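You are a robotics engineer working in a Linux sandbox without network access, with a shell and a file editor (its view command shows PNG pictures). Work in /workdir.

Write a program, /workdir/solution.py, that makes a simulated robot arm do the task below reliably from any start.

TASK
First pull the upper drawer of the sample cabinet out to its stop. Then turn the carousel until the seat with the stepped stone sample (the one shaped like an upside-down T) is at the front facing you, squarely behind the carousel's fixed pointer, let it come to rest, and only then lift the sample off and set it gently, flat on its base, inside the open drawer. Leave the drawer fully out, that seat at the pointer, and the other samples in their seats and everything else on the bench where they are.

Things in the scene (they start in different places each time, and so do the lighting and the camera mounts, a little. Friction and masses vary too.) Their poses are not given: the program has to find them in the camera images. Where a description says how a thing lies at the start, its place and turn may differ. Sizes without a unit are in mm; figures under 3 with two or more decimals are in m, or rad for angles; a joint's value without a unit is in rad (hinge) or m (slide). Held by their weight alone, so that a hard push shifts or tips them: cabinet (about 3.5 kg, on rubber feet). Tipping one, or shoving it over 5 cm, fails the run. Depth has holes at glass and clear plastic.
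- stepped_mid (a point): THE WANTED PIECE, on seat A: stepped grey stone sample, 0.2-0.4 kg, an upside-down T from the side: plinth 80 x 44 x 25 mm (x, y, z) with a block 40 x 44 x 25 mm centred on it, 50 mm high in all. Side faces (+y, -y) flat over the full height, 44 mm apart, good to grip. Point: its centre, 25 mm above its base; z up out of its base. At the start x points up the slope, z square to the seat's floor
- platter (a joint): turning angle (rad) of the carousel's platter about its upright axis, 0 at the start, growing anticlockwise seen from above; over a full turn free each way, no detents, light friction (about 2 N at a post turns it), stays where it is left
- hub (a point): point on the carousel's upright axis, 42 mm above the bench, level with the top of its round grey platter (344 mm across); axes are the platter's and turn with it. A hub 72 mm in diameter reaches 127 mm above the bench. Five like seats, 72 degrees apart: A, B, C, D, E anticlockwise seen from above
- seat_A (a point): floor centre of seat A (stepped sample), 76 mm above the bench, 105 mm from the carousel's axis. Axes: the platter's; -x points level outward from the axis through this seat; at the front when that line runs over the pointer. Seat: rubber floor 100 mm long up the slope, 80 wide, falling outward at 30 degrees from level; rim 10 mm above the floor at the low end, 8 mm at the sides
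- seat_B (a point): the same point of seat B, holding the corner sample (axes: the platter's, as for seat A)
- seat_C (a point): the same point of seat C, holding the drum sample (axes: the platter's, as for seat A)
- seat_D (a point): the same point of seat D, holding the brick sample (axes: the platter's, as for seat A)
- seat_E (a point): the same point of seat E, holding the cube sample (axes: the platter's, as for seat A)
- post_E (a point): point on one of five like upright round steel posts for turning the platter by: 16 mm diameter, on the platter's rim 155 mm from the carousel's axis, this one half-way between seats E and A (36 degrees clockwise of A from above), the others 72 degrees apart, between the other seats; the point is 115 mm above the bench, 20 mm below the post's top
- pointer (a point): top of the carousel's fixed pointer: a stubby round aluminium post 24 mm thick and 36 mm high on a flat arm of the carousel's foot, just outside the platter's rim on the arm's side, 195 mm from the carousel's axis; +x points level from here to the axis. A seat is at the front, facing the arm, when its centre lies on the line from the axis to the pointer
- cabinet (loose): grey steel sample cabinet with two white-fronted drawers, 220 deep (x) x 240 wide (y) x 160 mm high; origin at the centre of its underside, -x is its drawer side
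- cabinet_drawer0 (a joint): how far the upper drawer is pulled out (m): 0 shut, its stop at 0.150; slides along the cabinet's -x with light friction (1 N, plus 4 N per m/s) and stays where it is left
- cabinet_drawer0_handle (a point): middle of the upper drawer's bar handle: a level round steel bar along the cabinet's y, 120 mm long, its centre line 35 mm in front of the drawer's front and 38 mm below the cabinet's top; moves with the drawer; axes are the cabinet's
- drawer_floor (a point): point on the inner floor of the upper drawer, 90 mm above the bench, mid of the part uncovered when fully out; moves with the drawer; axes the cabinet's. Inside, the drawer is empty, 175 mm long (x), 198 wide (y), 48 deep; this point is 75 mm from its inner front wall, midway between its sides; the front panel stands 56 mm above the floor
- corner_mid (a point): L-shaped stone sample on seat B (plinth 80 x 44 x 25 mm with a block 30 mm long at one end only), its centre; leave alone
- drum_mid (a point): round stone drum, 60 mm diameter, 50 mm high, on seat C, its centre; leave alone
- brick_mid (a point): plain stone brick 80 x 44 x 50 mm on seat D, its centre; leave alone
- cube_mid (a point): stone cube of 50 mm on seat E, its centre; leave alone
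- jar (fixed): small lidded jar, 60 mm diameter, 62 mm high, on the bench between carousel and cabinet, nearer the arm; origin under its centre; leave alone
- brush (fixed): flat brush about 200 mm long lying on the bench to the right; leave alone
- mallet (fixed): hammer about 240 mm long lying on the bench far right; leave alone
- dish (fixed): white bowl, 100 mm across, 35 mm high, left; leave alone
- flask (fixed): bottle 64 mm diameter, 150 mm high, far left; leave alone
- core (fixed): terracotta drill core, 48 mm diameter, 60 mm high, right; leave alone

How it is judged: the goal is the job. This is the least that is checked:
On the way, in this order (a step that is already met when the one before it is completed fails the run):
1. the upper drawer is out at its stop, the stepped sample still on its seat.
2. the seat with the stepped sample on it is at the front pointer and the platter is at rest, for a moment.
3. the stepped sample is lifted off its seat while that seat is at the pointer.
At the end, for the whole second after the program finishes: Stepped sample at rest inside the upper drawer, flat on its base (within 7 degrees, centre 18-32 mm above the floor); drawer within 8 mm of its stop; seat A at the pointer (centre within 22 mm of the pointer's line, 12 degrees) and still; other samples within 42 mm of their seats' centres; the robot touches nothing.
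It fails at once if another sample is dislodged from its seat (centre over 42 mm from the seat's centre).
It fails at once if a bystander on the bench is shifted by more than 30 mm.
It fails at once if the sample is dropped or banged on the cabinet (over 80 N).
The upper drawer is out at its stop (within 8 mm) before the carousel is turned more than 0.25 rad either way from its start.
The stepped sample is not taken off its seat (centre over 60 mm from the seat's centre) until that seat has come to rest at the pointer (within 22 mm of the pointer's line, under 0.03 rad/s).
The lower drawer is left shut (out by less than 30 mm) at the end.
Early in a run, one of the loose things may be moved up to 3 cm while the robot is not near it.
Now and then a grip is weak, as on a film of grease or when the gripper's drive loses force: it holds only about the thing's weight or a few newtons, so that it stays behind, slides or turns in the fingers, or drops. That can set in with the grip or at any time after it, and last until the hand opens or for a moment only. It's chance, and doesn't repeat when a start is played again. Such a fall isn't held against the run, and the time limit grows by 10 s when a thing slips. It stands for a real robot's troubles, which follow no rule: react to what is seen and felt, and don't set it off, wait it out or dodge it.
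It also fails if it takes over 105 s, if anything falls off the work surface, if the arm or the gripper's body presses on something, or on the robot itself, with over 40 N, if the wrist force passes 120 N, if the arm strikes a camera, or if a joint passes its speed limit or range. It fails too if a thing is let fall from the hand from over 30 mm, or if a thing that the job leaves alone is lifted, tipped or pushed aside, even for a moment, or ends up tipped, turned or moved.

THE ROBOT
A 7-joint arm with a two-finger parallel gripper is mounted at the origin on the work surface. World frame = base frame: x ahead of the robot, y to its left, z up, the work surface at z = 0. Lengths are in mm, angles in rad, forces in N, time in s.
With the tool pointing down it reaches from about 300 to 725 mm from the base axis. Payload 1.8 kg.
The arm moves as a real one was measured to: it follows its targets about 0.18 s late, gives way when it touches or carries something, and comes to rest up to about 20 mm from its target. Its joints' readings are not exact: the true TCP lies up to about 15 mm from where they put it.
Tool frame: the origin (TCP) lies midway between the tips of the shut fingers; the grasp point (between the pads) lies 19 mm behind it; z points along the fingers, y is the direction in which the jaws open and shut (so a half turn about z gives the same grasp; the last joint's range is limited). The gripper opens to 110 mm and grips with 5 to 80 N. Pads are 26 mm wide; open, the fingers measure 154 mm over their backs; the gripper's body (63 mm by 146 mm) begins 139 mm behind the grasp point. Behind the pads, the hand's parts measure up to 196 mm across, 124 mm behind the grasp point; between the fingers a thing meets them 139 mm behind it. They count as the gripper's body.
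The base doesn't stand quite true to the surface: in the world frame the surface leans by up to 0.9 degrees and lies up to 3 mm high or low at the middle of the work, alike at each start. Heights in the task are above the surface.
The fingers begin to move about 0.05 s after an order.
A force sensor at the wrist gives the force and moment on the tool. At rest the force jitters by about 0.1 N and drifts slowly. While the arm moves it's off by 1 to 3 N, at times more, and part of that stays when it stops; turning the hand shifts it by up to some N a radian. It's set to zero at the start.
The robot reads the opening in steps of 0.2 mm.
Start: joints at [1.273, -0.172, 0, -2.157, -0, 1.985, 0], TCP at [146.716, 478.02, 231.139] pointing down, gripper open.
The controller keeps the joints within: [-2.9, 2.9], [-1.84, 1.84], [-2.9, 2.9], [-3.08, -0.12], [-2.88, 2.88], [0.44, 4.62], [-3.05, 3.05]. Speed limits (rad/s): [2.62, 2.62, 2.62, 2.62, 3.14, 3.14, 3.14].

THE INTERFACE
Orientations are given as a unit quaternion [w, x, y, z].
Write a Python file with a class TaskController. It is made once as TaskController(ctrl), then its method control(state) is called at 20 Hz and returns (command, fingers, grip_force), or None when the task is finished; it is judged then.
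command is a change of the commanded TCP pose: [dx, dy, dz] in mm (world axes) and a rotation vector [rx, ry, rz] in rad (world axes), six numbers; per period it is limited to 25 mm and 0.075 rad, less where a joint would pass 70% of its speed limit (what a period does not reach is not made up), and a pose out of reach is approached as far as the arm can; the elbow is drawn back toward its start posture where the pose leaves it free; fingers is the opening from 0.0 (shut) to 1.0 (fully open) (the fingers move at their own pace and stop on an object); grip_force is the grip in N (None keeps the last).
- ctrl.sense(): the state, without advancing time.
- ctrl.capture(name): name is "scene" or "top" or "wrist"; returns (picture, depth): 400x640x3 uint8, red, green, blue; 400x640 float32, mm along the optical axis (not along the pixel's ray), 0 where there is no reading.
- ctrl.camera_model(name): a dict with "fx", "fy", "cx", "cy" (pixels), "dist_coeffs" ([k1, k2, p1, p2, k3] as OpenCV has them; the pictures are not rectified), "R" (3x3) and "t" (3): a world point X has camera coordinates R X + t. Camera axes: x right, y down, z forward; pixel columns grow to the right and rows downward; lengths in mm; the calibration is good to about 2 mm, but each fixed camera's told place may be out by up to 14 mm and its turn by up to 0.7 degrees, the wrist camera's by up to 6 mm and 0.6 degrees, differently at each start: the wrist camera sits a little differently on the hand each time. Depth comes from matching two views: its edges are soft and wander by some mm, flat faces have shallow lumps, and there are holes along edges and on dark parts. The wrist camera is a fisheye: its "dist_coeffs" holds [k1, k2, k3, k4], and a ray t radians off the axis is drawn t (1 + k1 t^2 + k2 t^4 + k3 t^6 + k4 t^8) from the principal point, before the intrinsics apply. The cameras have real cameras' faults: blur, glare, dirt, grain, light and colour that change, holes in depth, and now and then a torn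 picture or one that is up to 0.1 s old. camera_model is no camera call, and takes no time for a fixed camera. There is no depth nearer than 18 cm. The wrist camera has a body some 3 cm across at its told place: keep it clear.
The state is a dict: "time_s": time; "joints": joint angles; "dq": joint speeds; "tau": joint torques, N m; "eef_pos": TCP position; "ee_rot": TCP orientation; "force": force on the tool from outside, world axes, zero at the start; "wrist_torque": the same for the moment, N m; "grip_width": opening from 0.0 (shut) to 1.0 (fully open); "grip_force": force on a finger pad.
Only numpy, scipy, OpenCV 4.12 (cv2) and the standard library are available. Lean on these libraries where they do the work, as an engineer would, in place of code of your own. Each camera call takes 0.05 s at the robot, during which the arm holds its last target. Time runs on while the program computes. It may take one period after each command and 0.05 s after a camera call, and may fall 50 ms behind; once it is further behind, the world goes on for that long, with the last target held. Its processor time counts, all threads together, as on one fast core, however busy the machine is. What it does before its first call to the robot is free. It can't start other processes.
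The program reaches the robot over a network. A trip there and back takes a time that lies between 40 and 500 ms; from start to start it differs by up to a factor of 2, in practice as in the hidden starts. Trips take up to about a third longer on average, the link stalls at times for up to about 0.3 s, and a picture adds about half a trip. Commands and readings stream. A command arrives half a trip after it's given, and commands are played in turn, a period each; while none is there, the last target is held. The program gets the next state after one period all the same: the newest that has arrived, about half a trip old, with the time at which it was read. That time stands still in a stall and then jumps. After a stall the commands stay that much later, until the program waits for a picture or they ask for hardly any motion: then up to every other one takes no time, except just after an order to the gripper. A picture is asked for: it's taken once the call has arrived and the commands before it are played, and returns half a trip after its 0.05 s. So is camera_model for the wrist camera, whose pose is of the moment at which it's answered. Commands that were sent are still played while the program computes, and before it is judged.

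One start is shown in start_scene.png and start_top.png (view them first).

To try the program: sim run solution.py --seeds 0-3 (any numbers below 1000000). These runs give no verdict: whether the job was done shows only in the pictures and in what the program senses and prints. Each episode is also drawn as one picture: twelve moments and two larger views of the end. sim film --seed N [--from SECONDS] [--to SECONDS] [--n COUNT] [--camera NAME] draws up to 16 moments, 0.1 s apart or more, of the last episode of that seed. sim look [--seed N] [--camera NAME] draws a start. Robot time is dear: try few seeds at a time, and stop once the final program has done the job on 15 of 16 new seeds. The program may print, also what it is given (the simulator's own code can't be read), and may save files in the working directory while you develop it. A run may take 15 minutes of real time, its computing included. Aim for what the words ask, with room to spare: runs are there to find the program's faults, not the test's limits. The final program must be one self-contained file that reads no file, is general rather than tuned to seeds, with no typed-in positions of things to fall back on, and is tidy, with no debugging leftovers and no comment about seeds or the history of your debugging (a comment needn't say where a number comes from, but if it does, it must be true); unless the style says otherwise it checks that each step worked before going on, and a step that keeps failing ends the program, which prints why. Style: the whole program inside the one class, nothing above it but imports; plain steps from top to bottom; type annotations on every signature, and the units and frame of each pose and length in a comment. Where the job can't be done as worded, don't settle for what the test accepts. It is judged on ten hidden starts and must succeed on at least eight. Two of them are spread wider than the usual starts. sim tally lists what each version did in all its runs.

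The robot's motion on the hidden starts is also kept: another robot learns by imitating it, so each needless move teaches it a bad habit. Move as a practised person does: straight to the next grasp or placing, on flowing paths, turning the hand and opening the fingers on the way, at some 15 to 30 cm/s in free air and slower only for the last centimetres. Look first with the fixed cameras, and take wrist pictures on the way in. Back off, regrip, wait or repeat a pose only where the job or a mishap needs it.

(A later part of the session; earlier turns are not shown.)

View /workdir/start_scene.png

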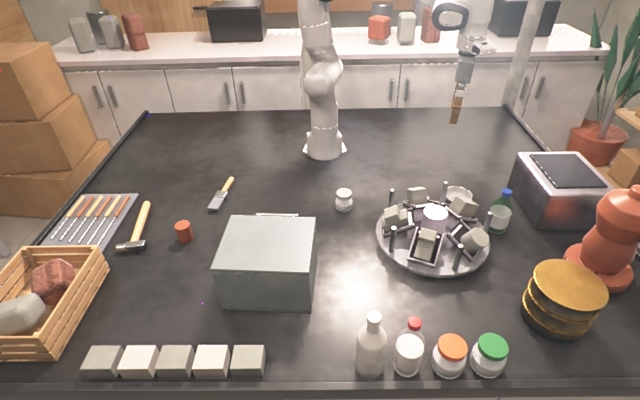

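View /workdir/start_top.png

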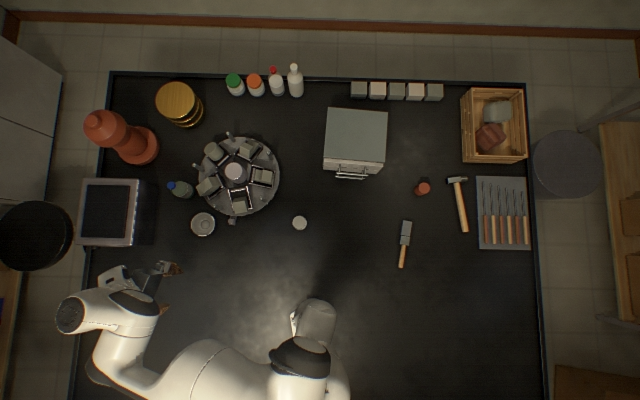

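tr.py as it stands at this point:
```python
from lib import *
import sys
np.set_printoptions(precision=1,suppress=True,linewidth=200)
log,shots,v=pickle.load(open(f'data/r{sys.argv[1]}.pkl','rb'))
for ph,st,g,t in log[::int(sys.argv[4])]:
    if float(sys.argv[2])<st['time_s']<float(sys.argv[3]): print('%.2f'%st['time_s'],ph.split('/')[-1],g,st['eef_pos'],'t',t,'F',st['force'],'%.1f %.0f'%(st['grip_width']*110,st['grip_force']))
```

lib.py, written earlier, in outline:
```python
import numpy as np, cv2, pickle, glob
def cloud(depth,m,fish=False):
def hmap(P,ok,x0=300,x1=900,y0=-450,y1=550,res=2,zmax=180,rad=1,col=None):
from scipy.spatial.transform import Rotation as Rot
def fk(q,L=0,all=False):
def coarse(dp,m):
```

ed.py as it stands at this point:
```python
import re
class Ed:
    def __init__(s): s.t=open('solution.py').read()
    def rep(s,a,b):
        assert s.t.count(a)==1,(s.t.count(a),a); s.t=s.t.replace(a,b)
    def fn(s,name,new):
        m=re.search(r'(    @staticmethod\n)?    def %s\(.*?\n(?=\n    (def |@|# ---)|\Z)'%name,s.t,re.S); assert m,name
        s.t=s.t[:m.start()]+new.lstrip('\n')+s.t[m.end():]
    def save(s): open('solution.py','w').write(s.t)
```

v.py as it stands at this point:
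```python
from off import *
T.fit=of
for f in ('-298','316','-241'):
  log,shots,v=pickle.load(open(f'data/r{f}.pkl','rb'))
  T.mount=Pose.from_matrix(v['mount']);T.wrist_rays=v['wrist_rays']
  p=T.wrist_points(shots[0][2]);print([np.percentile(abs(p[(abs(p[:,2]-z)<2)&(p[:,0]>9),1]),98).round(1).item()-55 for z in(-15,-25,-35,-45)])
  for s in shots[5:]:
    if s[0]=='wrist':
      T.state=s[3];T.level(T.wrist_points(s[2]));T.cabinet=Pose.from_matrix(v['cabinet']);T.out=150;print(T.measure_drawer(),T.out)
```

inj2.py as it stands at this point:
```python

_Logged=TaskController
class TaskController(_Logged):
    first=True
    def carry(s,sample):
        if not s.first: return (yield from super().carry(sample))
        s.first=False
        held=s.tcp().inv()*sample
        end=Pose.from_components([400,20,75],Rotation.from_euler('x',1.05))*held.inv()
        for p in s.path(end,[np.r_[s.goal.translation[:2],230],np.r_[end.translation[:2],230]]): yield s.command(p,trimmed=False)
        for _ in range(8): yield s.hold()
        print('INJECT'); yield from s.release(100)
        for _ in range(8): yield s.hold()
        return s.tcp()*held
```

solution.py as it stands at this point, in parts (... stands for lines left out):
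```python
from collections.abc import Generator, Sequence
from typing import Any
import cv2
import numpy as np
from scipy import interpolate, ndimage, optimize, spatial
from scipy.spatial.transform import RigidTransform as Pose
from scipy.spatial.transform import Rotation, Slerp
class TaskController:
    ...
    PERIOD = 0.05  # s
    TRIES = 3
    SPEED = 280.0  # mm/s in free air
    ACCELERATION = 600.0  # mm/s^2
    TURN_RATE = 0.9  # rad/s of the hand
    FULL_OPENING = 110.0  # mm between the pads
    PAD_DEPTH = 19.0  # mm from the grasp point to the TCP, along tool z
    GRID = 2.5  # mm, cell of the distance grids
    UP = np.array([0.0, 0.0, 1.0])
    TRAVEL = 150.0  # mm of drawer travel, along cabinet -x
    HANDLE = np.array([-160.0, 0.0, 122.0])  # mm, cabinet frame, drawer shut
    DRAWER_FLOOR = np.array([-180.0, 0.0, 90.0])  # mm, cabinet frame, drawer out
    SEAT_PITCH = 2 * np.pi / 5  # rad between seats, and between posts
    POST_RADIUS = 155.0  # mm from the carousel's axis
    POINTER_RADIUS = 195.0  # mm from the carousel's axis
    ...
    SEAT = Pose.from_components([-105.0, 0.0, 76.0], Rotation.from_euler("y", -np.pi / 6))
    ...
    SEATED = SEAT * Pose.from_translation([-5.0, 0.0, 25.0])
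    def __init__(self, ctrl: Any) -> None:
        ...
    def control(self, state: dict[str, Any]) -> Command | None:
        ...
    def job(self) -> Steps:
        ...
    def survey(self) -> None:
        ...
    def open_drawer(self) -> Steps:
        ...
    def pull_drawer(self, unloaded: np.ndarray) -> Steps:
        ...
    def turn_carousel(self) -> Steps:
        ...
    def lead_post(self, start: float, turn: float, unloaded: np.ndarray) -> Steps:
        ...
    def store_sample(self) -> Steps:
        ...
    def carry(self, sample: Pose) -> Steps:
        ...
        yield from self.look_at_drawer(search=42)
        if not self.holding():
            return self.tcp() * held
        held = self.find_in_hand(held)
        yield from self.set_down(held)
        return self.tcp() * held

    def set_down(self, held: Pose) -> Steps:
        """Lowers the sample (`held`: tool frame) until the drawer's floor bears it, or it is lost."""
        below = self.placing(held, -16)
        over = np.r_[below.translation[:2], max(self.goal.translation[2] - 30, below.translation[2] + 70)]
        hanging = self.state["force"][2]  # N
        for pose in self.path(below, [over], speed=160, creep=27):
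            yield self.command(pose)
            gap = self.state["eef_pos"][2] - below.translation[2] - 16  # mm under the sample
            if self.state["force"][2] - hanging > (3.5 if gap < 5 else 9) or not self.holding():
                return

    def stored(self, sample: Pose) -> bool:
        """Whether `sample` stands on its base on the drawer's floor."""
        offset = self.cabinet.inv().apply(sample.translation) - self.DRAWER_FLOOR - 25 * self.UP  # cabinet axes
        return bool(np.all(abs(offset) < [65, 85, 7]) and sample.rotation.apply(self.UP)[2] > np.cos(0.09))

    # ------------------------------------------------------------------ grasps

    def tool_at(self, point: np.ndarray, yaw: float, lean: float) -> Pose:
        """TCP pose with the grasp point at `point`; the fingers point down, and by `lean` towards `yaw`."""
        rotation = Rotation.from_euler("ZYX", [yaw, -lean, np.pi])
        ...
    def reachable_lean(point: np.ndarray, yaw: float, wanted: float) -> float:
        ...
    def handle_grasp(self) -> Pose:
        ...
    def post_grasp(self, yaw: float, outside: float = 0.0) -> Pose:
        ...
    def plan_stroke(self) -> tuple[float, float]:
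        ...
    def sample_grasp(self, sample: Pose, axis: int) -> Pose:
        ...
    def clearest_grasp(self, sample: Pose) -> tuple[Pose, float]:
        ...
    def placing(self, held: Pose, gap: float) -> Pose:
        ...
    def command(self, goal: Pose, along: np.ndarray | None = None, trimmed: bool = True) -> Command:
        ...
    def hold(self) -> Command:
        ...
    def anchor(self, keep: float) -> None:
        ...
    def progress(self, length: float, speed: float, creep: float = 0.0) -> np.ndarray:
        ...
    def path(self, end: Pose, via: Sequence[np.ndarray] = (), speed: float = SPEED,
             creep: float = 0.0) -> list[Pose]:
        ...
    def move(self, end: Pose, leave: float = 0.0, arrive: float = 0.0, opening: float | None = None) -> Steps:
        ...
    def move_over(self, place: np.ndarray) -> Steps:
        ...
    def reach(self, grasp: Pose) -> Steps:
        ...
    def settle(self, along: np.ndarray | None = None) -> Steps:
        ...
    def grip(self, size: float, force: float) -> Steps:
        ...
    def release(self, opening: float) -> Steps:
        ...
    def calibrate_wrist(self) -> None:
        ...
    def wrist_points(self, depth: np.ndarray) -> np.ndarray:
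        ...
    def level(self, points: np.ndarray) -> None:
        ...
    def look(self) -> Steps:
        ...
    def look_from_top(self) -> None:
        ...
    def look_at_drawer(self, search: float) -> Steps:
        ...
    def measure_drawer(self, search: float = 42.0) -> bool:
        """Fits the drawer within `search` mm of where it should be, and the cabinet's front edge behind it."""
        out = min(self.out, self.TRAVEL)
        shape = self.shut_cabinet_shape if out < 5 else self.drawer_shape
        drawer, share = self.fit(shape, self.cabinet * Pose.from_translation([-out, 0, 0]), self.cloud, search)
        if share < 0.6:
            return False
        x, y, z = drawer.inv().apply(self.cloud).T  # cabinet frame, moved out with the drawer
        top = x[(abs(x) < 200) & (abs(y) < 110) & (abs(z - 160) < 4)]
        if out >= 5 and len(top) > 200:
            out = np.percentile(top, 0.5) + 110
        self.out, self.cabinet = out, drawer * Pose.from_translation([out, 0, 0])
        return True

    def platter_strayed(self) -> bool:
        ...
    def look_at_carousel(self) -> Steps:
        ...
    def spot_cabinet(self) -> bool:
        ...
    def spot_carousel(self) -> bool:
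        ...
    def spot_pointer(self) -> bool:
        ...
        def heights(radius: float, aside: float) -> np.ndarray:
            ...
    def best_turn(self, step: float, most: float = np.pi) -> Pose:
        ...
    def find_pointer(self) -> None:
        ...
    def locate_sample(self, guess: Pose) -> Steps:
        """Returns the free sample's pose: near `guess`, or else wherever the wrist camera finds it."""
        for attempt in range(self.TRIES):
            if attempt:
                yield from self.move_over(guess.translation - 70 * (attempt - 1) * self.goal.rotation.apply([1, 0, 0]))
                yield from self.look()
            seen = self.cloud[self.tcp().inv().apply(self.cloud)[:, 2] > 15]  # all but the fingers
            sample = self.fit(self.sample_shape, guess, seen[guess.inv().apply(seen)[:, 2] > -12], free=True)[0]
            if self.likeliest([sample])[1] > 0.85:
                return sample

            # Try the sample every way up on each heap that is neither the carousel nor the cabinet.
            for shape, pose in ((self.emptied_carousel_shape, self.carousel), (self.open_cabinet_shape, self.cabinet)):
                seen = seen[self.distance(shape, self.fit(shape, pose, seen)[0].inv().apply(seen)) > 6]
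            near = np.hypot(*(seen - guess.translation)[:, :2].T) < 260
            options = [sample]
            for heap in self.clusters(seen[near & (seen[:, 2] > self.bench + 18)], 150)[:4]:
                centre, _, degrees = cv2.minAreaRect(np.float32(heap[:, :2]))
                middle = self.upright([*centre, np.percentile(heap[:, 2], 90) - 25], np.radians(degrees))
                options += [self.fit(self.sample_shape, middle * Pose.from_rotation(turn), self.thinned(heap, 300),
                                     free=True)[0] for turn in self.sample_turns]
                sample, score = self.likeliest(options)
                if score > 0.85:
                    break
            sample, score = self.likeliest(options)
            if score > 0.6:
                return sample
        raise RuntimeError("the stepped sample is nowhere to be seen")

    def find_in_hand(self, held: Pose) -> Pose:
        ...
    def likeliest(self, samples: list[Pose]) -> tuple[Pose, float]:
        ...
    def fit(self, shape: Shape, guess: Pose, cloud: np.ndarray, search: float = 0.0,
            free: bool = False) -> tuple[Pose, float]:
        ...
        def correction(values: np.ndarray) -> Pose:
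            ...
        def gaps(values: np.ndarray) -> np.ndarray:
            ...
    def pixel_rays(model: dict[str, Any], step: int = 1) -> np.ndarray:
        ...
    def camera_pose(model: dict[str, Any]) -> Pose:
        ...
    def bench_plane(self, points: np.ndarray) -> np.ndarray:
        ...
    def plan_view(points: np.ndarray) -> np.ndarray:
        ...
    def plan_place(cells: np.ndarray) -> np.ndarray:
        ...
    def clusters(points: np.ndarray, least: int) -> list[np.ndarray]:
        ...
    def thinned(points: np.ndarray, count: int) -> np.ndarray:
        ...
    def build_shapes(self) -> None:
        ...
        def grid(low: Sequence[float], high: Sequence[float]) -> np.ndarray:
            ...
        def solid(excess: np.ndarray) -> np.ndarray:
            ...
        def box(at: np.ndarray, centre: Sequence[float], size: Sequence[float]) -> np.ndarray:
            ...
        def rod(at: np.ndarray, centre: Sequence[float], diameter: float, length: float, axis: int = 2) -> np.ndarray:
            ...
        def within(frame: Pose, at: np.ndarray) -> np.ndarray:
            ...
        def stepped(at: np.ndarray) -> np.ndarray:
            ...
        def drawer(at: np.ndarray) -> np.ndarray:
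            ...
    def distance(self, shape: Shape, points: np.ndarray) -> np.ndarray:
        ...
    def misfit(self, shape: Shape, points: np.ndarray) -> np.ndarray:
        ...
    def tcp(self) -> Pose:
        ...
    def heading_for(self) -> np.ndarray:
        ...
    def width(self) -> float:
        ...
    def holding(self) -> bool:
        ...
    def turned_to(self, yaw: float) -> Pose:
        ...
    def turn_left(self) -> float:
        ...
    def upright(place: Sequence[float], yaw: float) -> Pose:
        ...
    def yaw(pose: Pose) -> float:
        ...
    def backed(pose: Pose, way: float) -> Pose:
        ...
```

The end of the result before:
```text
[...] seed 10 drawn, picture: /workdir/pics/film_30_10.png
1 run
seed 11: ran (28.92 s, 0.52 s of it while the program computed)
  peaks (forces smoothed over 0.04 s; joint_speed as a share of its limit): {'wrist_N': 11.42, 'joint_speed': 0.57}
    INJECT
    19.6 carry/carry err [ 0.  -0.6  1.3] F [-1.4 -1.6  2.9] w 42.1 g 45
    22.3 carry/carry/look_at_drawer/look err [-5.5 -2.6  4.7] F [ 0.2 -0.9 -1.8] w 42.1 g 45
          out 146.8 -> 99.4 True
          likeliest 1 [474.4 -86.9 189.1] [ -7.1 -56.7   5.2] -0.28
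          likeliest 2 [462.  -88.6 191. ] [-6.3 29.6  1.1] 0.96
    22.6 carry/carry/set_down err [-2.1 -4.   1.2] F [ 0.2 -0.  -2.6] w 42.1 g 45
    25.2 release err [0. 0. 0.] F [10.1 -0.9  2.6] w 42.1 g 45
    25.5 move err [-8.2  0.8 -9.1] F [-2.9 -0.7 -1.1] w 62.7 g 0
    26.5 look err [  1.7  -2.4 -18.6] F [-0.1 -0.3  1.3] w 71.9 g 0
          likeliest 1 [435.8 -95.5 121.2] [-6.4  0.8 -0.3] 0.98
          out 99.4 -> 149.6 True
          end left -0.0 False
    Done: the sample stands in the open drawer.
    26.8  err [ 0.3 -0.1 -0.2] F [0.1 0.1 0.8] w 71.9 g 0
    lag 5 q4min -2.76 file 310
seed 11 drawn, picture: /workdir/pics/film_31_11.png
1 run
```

```bash
cd /workdir; sed -n '/INJECT/,$p' last.txt | grep 'fit draw'; python3 tr.py 310 22.5 25.7 2; python3 - <<'E'
from lib import *
np.set_printoptions(precision=2,suppress=True,linewidth=200)
for l in pickle.load(open('data/r310.pkl','rb'))[0][::4]:
    if 22.5<l[1]['time_s']<25.7: print(l[1]['time_s'],l[1]['joints'],Rot.from_quat(l[1]['ee_rot'],scalar_first=True).as_euler('ZYX',degrees=True))
for f in('208','-265','-285','-89'):
  for l in pickle.load(open(f'data/r{f}.pkl','rb'))[0]:
    if 'carry' in l[0] and l[1]['grip_force']<42: print(f,l[0],l[1]['time_s'],l[1]['eef_pos'],l[1]['force'],round(l[1]['grip_force']),round(l[1]['grip_width']*110,1))
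E
```

```text
          fit drawer_shape [501.6 -98.1   5.9] [-5.9  0.   0. ] d [ 0.3 -1.3 -0.4] 1.0
          fit drawer_shape [500.5 -97.2   6.5] [-6.4  0.   0. ] d [-1.1  0.9  0.6] 0.99
22.53 look [458.1 -92.  189.7] [455.3 -96.2 181.7] t [0. 0. 0.] F [ 0.2 -0.2 -3. ] 42.1 45
23.03 set_down [456.7 -91.1 177.9] [458.7 -91.6 179.2] t [-0.2 -0.8  8.1] F [-0.1 -0.1 -1.7] 42.1 45
23.13 set_down [450.8 -91.5 175.2] [458.8 -91.7 179.2] t [-0.3 -0.6  8. ] F [-0.1 -0.1 -2. ] 42.1 45
23.24 set_down [440.3 -92.  170.3] [458.8 -91.4 179.2] t [-0.5 -0.6  7.9] F [-0.2 -0.1 -1.8] 42.1 45
23.34 set_down [429.4 -92.6 163.3] [458.8 -90.8 178.9] t [-0.6 -0.8  7.8] F [ 0.1  0.5 -1.8] 42.1 45
23.43 set_down [424.9 -92.8 151.2] [459.4 -90.5 177.7] t [-1.  -0.9  7.9] F [ 0.8  0.6 -1.5] 42.1 45
23.54 set_down [424.2 -92.9 139.2] [461.8 -94.  171.5] t [-1.3 -0.6  8.3] F [ 2.7  1.5 -3. ] 42.1 45
23.64 set_down [424.2 -92.9 129.8] [460.5 -99.5 165.3] t [-1.7 -0.2  8.7] F [ 0.8  0.3 -2.4] 42.1 45
23.74 set_down [424.2 -92.9 123.4] [ 455.6 -103.5  160.9] t [-2.1  0.2  8.9] F [ 1.5  0.8 -1.2] 42.1 45
23.84 set_down [424.2 -92.9 119.9] [ 448.3 -104.3  155.2] t [-2.6  0.7  8.9] F [-0.8  0.2 -0.5] 42.1 45
23.94 set_down [424.2 -92.9 117.7] [ 439.9 -102.   146.4] t [-2.9  1.   8.9] F [-0.6  0.3 -1. ] 42.1 45
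24.04 set_down [424.2 -92.9 115.7] [439.2 -99.1 138.7] t [-3.5  1.2  8.8] F [ 3.6 -0.9 -1. ] 42.1 45
24.14 set_down [424.2 -92.9 113.7] [439.  -96.  133.4] t [-4.4  1.1  8.3] F [ 4.6 -0.9 -0.7] 42.1 45
24.23 set_down [424.2 -92.9 111.7] [439.  -94.  130.8] t [-5.7  0.8  7.1] F [ 5.1 -2.   0. ] 42.1 45
24.34 set_down [424.2 -92.9 109.7] [439.2 -93.3 129.4] t [-7.2  0.7  5.7] F [ 5.5 -0.9  0.6] 42.1 45
24.44 set_down [424.2 -92.9 107.7] [439.3 -93.1 128.1] t [-8.7  0.7  4.2] F [ 6.  -0.5  1. ] 42.1 45
24.54 set_down [424.2 -92.9 105.7] [439.3 -93.  126.7] t [-10.1   0.7   2.7] F [ 6.6 -0.2  0.9] 42.1 45
24.64 set_down [424.2 -92.9 103.7] [439.3 -93.1 124.9] t [-11.6   0.8   1.2] F [ 6.7 -0.2  0.6] 42.1 45
24.74 set_down [424.2 -92.9 101.7] [439.3 -93.4 122.7] t [-13.1   1.   -0.2] F [ 7.1 -0.4  1.4] 42.1 45
24.84 set_down [424.2 -92.9  99.7] [439.2 -93.7 120.5] t [-14.5   1.2  -1.7] F [ 7.8 -0.5  1.6] 42.1 45
24.94 set_down [424.2 -92.9  97.7] [439.2 -94.1 118.4] t [-16.    1.5  -3.2] F [ 8.7 -0.3  1.4] 42.1 45
25.04 set_down [424.2 -92.9  95.7] [439.2 -94.3 116.3] t [-17.5   1.8  -4.6] F [ 9.7 -0.5  1.8] 42.1 45
25.14 set_down [424.2 -92.9  93.8] [439.2 -94.6 114.3] t [-18.9   2.2  -6.1] F [ 9.6 -0.6  2.5] 42.1 45
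25.24 release [439.2 -94.7 113.3] [439.2 -94.8 112.3] t [0. 0. 0.] F [10.  -0.8  3. ] 42.1 45
25.34 release [439.2 -94.7 113.3] [439.2 -94.9 110.4] t [0. 0. 0.] F [10.4 -1.   2.6] 42.1 45
25.43 release [439.2 -94.7 113.3] [438.5 -94.9 108.5] t [0. 0. 0.] F [0.2 0.  2.6] 46.8 0
25.54 move [439.2 -94.7 114.8] [426.1 -93.5 102.5] t [0. 0. 0.] F [-2.9  0.3 -0.9] 68.7 0
25.64 move [439.4 -94.7 121.3] [426.9 -93.7 105. ] t [0. 0. 0.] F [-0.2  0.3 -0.4] 71.7 0
22.5333 [ 0.2   0.36 -0.44 -1.66  0.06  1.46 -0.13] [ -7.91  30.33 178.44]
23.1333 [ 0.15  0.37 -0.37 -1.64  0.06  1.45 -0.13] [ -7.    30.73 179.58]
23.3417 [ 0.14  0.37 -0.37 -1.64  0.06  1.45 -0.13] [ -6.86  30.76 179.71]
23.5417 [ 0.13  0.32 -0.35 -1.7   0.05  1.52 -0.13] [ -6.37  27.99 179.78]
23.7417 [ 0.13  0.14 -0.34 -1.96  0.    1.75 -0.11] [ -6.04  19.11 179.53]
23.9417 [ 0.1  -0.08 -0.31 -2.24 -0.04  2.01 -0.09] [  -5.75    9.62 -179.73]
24.1417 [ 0.07 -0.19 -0.29 -2.43 -0.06  2.2  -0.08] [  -5.34    2.13 -179.45]
24.3417 [ 0.05 -0.23 -0.27 -2.48 -0.06  2.26 -0.07] [  -5.25   -0.21 -179.41]
24.5417 [ 0.04 -0.23 -0.25 -2.49 -0.06  2.28 -0.07] [  -5.15   -0.55 -179.63]
24.7417 [ 0.02 -0.23 -0.24 -2.51 -0.06  2.3  -0.07] [  -5.16   -1.01 -179.82]
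24.9417 [ 0.01 -0.23 -0.22 -2.52 -0.06  2.33 -0.07] [  -5.21   -1.54 -179.99]
25.1417 [-0.01 -0.23 -0.21 -2.54 -0.06  2.35 -0.07] [ -5.23  -2.06 179.84]
25.3417 [-0.02 -0.23 -0.2  -2.55 -0.06  2.38 -0.07] [ -5.24  -2.57 179.68]
25.5417 [-0.03 -0.22 -0.18 -2.56 -0.06  2.36 -0.07] [ -5.28  -0.67 179.67]
208 store_sample/carry 22.1917 [502.46 221.2   90.5 ] [-0.48  0.14  0.04] 27 42.6
208 store_sample/carry 22.25 [502.45 221.19  90.49] [-0.77  0.06 -0.03] 23 42.8
208 store_sample/carry 22.3 [502.45 221.22  90.49] [-0.61 -0.26  0.08] 23 42.8
208 store_sample/carry 22.35 [502.44 221.38  90.56] [-0.06 -0.75 -0.67] 23 42.8
208 store_sample/carry 22.4 [502.22 221.71  90.62] [ 0.04 -0.81 -2.54] 23 42.8
208 store_sample/carry 22.45 [502.   222.02  91.26] [ 0.16 -1.38 -3.22] 23 42.8
-265 store_sample/carry 18.2167 [ 402.06 -289.29   91.25] [-0.99 -0.7   0.  ] 35 41.8
-265 store_sample/carry 18.2667 [ 402.1  -289.46   91.3 ] [-1.42  0.44  0.3 ] 22 42.6
-265 store_sample/carry 18.3167 [ 402.15 -289.47   91.31] [-2.23  1.04  0.56] 21 42.8
-265 store_sample/carry 18.3667 [ 402.19 -289.49   91.32] [-2.25  1.05  0.32] 20 42.8
-265 store_sample/carry 18.4167 [ 402.21 -289.53   91.37] [-1.66  0.89 -0.32] 20 42.8
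-265 store_sample/carry 18.4667 [ 402.27 -289.58   91.54] [-1.18  0.29 -1.4 ] 20 42.8
-265 store_sample/carry 18.5167 [ 402.38 -289.67   91.97] [-0.9   0.3  -1.99] 20 42.8
-265 store_sample/carry 18.5667 [ 402.07 -289.82   92.4 ] [-0.45  0.1  -2.29] 20 42.8
-265 store_sample/carry 18.6167 [ 401.02 -290.21   92.82] [-0.06  0.45 -2.36] 20 42.6
-265 store_sample/carry 18.6667 [ 400.13 -290.23   94.25] [-0.22 -0.47 -3.14] 20 42.6
-285 store_sample/carry 21.5 [452.32 343.28 206.99] [ 0.16  1.67 -2.94] 38 41.8
-285 store_sample/carry 21.55 [452.94 349.06 205.52] [-0.49  1.15 -2.64] 33 41.8
-89 store_sample/carry/set_down 22.8417 [572.97 221.38 189.42] [ 0.19 -0.11 -2.51] 33 42.1
-89 store_sample/carry/set_down 22.8917 [572.97 221.5  189.47] [-0.07  0.11 -2.66] 33 42.1
-89 store_sample/carry/set_down 22.9417 [572.96 221.53 189.47] [-0.22 -0.24 -2.69] 33 42.1
-89 store_sample/carry/set_down 22.9917 [572.93 221.51 189.48] [-0.11 -0.31 -2.7 ] 33 42.1
-89 store_sample/carry/set_down 23.0417 [572.94 221.46 189.46] [ 0.08 -0.3  -2.81] 33 42.1
-89 store_sample/carry/set_down 23.0917 [572.96 221.38 189.44] [-0.1  -0.12 -2.51] 33 42.1
-89 store_sample/carry/set_down 23.1417 [572.97 221.28 189.34] [-0.24 -0.25 -2.57] 33 42.1
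-89 store_sample/carry/set_down 23.1917 [573.   221.07 189.11] [-0.11  0.2  -2.49] 33 42.1
-89 store_sample/carry/set_down 23.2417 [572.94 220.62 188.59] [ 0.21  0.38 -1.96] 33 42.1
-89 store_sample/carry/set_down 23.2917 [572.29 219.5  187.46] [-0.33 -0.19 -2.08] 33 42.1
-89 store_sample/carry/set_down 23.3333 [571.39 218.08 185.7 ] [-0.27 -0.07 -2.46] 33 42.1
-89 store_sample/carry/set_down 23.3833 [570.62 216.07 182.2 ] [-0.44 -0.02 -1.58] 33 42.1
-89 store_sample/carry/set_down 23.4417 [570.27 213.7  176.18] [ 0.17 -0.38 -2.11] 33 42.1
-89 store_sample/carry/set_down 23.4917 [570.01 211.82 169.8 ] [ 0.31  0.13 -2.75] 33 42.1
-89 store_sample/carry/set_down 23.5417 [569.47 210.19 162.89] [-0.46 -0.3  -2.02] 33 42.1
-89 store_sample/carry/set_down 23.5833 [568.81 209.11 157.08] [ 0.16 -0.88 -2.04] 33 42.1
-89 store_sample/carry/set_down 23.6417 [567.76 208.05 149.35] [-0.33 -1.07 -2.71] 33 42.1
-89 store_sample/carry/set_down 23.6917 [566.85 207.54 143.37] [-0.35 -0.94 -3.28] 33 42.1
-89 store_sample/carry/set_down 23.7417 [566.05 207.35 138.22] [ 0.08 -0.08 -3.57] 33 42.1
-89 store_sample/carry/set_down 23.7917 [565.36 207.33 133.98] [-0.57 -0.54 -4.07] 33 42.1
-89 store_sample/carry/set_down 23.8333 [564.9  207.37 131.21] [-0.69 -0.01 -3.34] 33 42.1
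-89 store_sample/carry/set_down 23.8917 [564.41 207.49 128.44] [ 0.05 -0.33 -3.37] 33 42.1
-89 store_sample/carry/set_down 23.9333 [564.16 207.53 127.14] [-0.31 -0.27 -3.22] 33 42.1
-89 store_sample/carry/set_down 23.9917 [563.98 207.56 126.07] [-0.25 -0.24 -3.19] 33 42.1
-89 store_sample/carry/set_down 24.0417 [563.99 207.57 125.58] [-0.33 -0.38 -3.04] 33 42.1
-89 store_sample/carry/set_down 24.0917 [564.14 207.53 125.28] [-0.13 -0.44 -2.72] 33 42.1
-89 store_sample/carry/set_down 24.1417 [564.3  207.46 125.03] [-0.17 -0.48 -2.71] 33 42.1
-89 store_sample/carry/set_down 24.1917 [564.47 207.36 124.76] [ 0.24 -0.37 -2.54] 33 42.1
-89 store_sample/carry/set_down 24.2417 [564.6  207.23 124.4 ] [-0.12 -0.41 -2.38] 33 42.1
-89 store_sample/carry/set_down 24.2917 [564.72 207.13 123.92] [-0.11 -0.23 -2.22] 33 42.1
-89 store_sample/carry/set_down 24.3417 [564.86 207.04 123.31] [-0.13 -0.47 -2.33] 33 42.1
-89 store_sample/carry/set_down 24.3917 [565.02 207.   122.54] [-0.11 -0.49 -2.44] 33 42.1
-89 store_sample/carry/set_down 24.4417 [565.18 206.99 121.58] [-0.35 -0.58 -2.25] 33 42.1
-89 store_sample/carry/set_down 24.4917 [565.36 207.02 120.47] [-0.33 -0.33 -2.6 ] 33 42.1
-89 store_sample/carry/set_down 24.5417 [565.52 207.1  119.22] [-0.13 -0.64 -2.51] 33 42.1
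-89 store_sample/carry/set_down 24.5917 [565.66 207.19 117.84] [-0.2  -0.16 -2.87] 33 42.1
-89 store_sample/carry/set_down 24.6417 [565.8  207.31 116.4 ] [-0.4  -0.31 -2.51] 33 42.1
-89 store_sample/carry/set_down 24.6917 [565.9  207.44 114.91] [-0.27 -0.65 -2.41] 33 42.1
-89 store_sample/carry/set_down 24.7417 [566.   207.58 113.43] [-0.51 -0.45 -0.73] 33 42.1
```

```bash
cd /workdir; cat > e4.py <<'E'
from ed import Ed
e=Ed()
e.rep('''        top = x[(abs(x) < 200) & (abs(y) < 110) & (abs(z - 160) < 4)]
        if out >= 5 and len(top) > 200:
            out = np.percentile(top, 0.5) + 110
''','''        top = (abs(x) < 200) & (abs(z - 160) < 4)
        # Strip by strip, since the sample may hang at the same height in front of the edge.
        strips = [x[top & (abs(y - middle) < 10)] for middle in range(-100, 101, 20)]
        edges = [np.percentile(strip, 0.5) for strip in strips if len(strip) > 30]
        if out >= 5 and len(edges) > 3:
            out = np.percentile(edges, 70) + 110
''')
e.fn('set_down','''
    def set_down(self, held: Pose) -> Steps:
        """Lowers the sample (`held`: tool frame) until the drawer's floor bears it, or it is lost."""
        beyond = 25.0  # mm past the floor that the target may creep, as the arm gives way
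        below = self.placing(held, -beyond)
        if (below.inv() * self.goal).rotation.magnitude() > 0.15:  # it has swung in the fingers: level it first
            yield from self.move(self.placing(held, 80))
            yield from self.settle()
        over = np.r_[below.translation[:2], max(self.goal.translation[2] - 30, below.translation[2] + beyond + 55)]
        hanging = self.state["force"][2]  # N
        for pose in self.path(below, [over], speed=160, creep=beyond + 9):
            yield self.command(pose)
            gap = self.state["eef_pos"][2] - below.translation[2] - beyond  # mm under the sample
            if self.state["force"][2] - hanging > (3.5 if gap < 5 else 9) or gap < -6 or not self.holding():
                return
''')
e.rep('''            options = [sample]
            for heap''','''            for heap''')
e.rep('''            if self.likeliest([sample])[1] > 0.85:
''','''            score = self.likeliest([sample])[1]
            if score > 0.85:
''')
e.rep('''                options += [self.fit(self.sample_shape, middle * Pose.from_rotation(turn), self.thinned(heap, 300),
                                     free=True)[0] for turn in self.sample_turns]
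                sample, score = self.likeliest(options)
                if score > 0.85:
                    break
            sample, score = self.likeliest(options)
''','''                options = [self.fit(self.sample_shape, middle * Pose.from_rotation(turn), self.thinned(heap, 300),
                                    free=True)[0] for turn in self.sample_turns]
                sample, score = self.likeliest([sample, *options])
                if score > 0.85:
                    break
''')
e.save()
E
python3 e4.py; sed -i "s/\[400,20,75\],Rotation.from_euler('x',1.05)/[400,20,88],Rotation.from_euler('x',1.35)/; s/release(100)/release(110)/" inj2.py
t(){ cat solution.py wrap.py $1 > drop_test.py; sim run drop_test.py --seeds $2 > last.txt; head -2 last.txt; sed -n '/INJECT/,$p' last.txt | grep -v 'fit '; }
t inj2.py 10; t inj3.py 11
```

```text
seed 10: ran (48.76 s, 1.43 s of it while the program computed)
  peaks (forces smoothed over 0.04 s; joint_speed as a share of its limit): {'wrist_N': 31.89, 'joint_speed': 0.71}
    INJECT
    24.8 carry/release err [0. 0. 0.] F [-8.8 -0.5  3.4] w 42.1 g 45
    25.1 carry err [ 7.   1.1 -4.4] F [ 0.4  0.6 -1.8] w 48.8 g 2
    25.5 move_over/move err [-0.9  0.2 -9.1] F [-4.4 -0.6 -0.8] w 110.0 g 2
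    27.5 look err [ 11.8   2.  -18.2] F [0.1 1.8 1.5] w 110.0 g 0
          likeliest 1 [383.1  17.8  72.2] [-1.6  1.  76.5] -1.85
          likeliest 13 [ 488.7 -213.4  170. ] [ -2.3 -67.    2.5] 0.91
    27.7 move err [0.4 6.2 0.3] F [-0.3  0.4  0.3] w 110.0 g 0
    30.4 look err [-7.8  2.9  4.8] F [ 1.1 -0.4 -1.4] w 71.9 g 0
          likeliest 1 [ 495.1 -219.   170.3] [-124.3  -89.2  129.3] 0.39
          likeliest 13 [ 525.6 -311.4  186.1] [ -0.8  -0.  180. ] 0.91
    30.6 reach err [-0.2  2.  -1.4] F [ 0.6  0.4 -0.7] w 71.9 g 0
    32.5 move_over/move err [-1.6  7.8 39.8] F [-6.5  8.2 29.5] w 71.9 g 18
    33.5 look err [ 37.  -11.2  -6.2] F [2.4 2.1 4.7] w 108.0 g 2
          likeliest 1 [ 525.6 -311.4  186.1] [ -0.8  -0.  180. ] 0.72
          likeliest 13 [ 571.7 -317.5  186.6] [86.8 -0.1 90.5] 1.0
    33.7 move err [ 9.2 -9.6 -0.2] F [-1.  -0.5  1.8] w 110.0 g 1
    35.8 look err [-1.8  3.2 -5.7] F [ 0.7 -0.5 -1.3] w 108.0 g 0
          likeliest 1 [ 579.2 -318.1  189.1] [87.  -0.1 90.5] 0.93
    36.1 reach err [-0.6 -0.2 -1.3] F [ 0.4 -0.3 -0.4] w 108.0 g 0
    37.2 move_over/move err [ 7.3 -2.9 35.7] F [-1.4  3.6 17.3] w 108.0 g 14
    38.1 look err [ 30.4 -11.5  -5.6] F [ 1.1 -0.   3.5] w 110.0 g 2
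          likeliest 1 [ 605.8 -329.1  187.5] [94.8  0.4 87.7] 0.24
          likeliest 13 [ 589.4 -320.7  187. ] [ 84.4   0.2 -90.5] 0.69
    38.3 move err [ 4.7 -3.2 -0. ] F [ 0.9 -1.1  2.8] w 110.0 g 1
    40.2 look err [-13.4   3.   -4.8] F [ 0.5  0.2 -0.7] w 108.0 g 0
          likeliest 1 [ 575.2 -321.2  188.1] [ 91.1  -0.1 -90.2] 0.95
    40.4 reach err [-0.2  1.2 -0.2] F [ 0.2 -0.3 -0.3] w 108.0 g 0
    41.6 move_over/move err [-31.    7.   33.9] F [-12.7   5.1  19.8] w 108.0 g 13
    42.4 look err [17.9  3.5 -3.2] F [ 2.  -0.1  4. ] w 110.0 g 2
          likeliest 1 [ 574.7 -324.3  185.6] [105.3   1.9 -97.8] 0.77
          likeliest 13 [ 577.6 -314.9  186.9] [ 82.1  -0.1 -90.7] 1.0
    42.6 move err [ 0.9  0.3 -0.2] F [1.9 0.  2.9] w 110.0 g 1
    44.5 look err [-14.2   1.6  -3.4] F [ 0.4  0.2 -1.1] w 108.0 g 0
          likeliest 1 [ 563.1 -312.9  188.3] [ 83.6  -0.1 -90.1] 0.95
    44.8 reach err [-0.6  1.  -0.2] F [ 0.7 -0.1 -0.2] w 108.0 g 0
    45.9 move_over/move err [-28.7   8.7  34.8] F [-10.8   6.1  17.8] w 108.0 g 11
    46.8 look err [16.9  1.6 -3.1] F [ 3.2 -0.9  3.7] w 110.0 g 2
          likeliest 1 [ 561.3 -315.5  186.1] [ 97.8   1.6 -96.3] 0.88
    Giving up: the sample does not come to stand flat in the drawer
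    47.0  err [0.1 0.1 0.3] F [ 2.  -0.5  3. ] w 110.0 g 1
    lag 4 q4min -2.78 file 213
seed 10 drawn, picture: /workdir/pics/film_32_10.png
1 run
seed 11: ran (29.64 s, 0.62 s of it while the program computed)
  peaks (forces smoothed over 0.04 s; joint_speed as a share of its limit): {'wrist_N': 9.38, 'joint_speed': 0.54}
    INJECT
    19.7 carry/carry err [ 0.2 -0.6  1.5] F [-2.1 -1.7  2.4] w 42.1 g 45
    22.4 carry/carry/look_at_drawer/look err [-5.3 -3.   4.3] F [ 0.7 -1.1 -2.2] w 42.1 g 45
          out 147.0 -> 148.6 True
          likeliest 1 [467.1 -85.2 192.8] [-0.3 -8.5 -1.1] -0.08
          likeliest 2 [462.4 -86.6 190.9] [-6.7 29.8  1. ] 0.97
    22.7 carry/carry/set_down/move err [-2.6 -3.8  0.6] F [ 0.1 -0.2 -3.1] w 42.1 g 45
    23.9 carry/carry/set_down/settle err [14.1 -3.5 -7.5] F [-0.3  0.7 -1.1] w 42.1 g 45
    24.1 carry/carry/set_down err [10.6 -3.6  0.3] F [-0.4  0.  -1.9] w 42.1 g 45
    25.9 release err [0. 0. 0.] F [-1.3  0.1  2.7] w 42.1 g 45
    26.1 move err [ 1.6  0.  -0.9] F [0.2 0.5 0.2] w 58.7 g 0
    27.2 look err [  1.6  -1.  -18.2] F [-0.3 -0.1  1. ] w 71.9 g 0
          likeliest 1 [ 468.8 -101.   121.4] [-7.1  0.  -0.4] 0.97
          out 148.6 -> 148.0 True
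          end left -1.0 False
    Done: the sample stands in the open drawer.
    27.5  err [ 0.4  0.2 -0.1] F [-0.1  0.2  0.4] w 71.9 g 0
    lag 5 q4min -2.76 file 310
seed 11 drawn, picture: /workdir/pics/film_33_11.png
1 run
```

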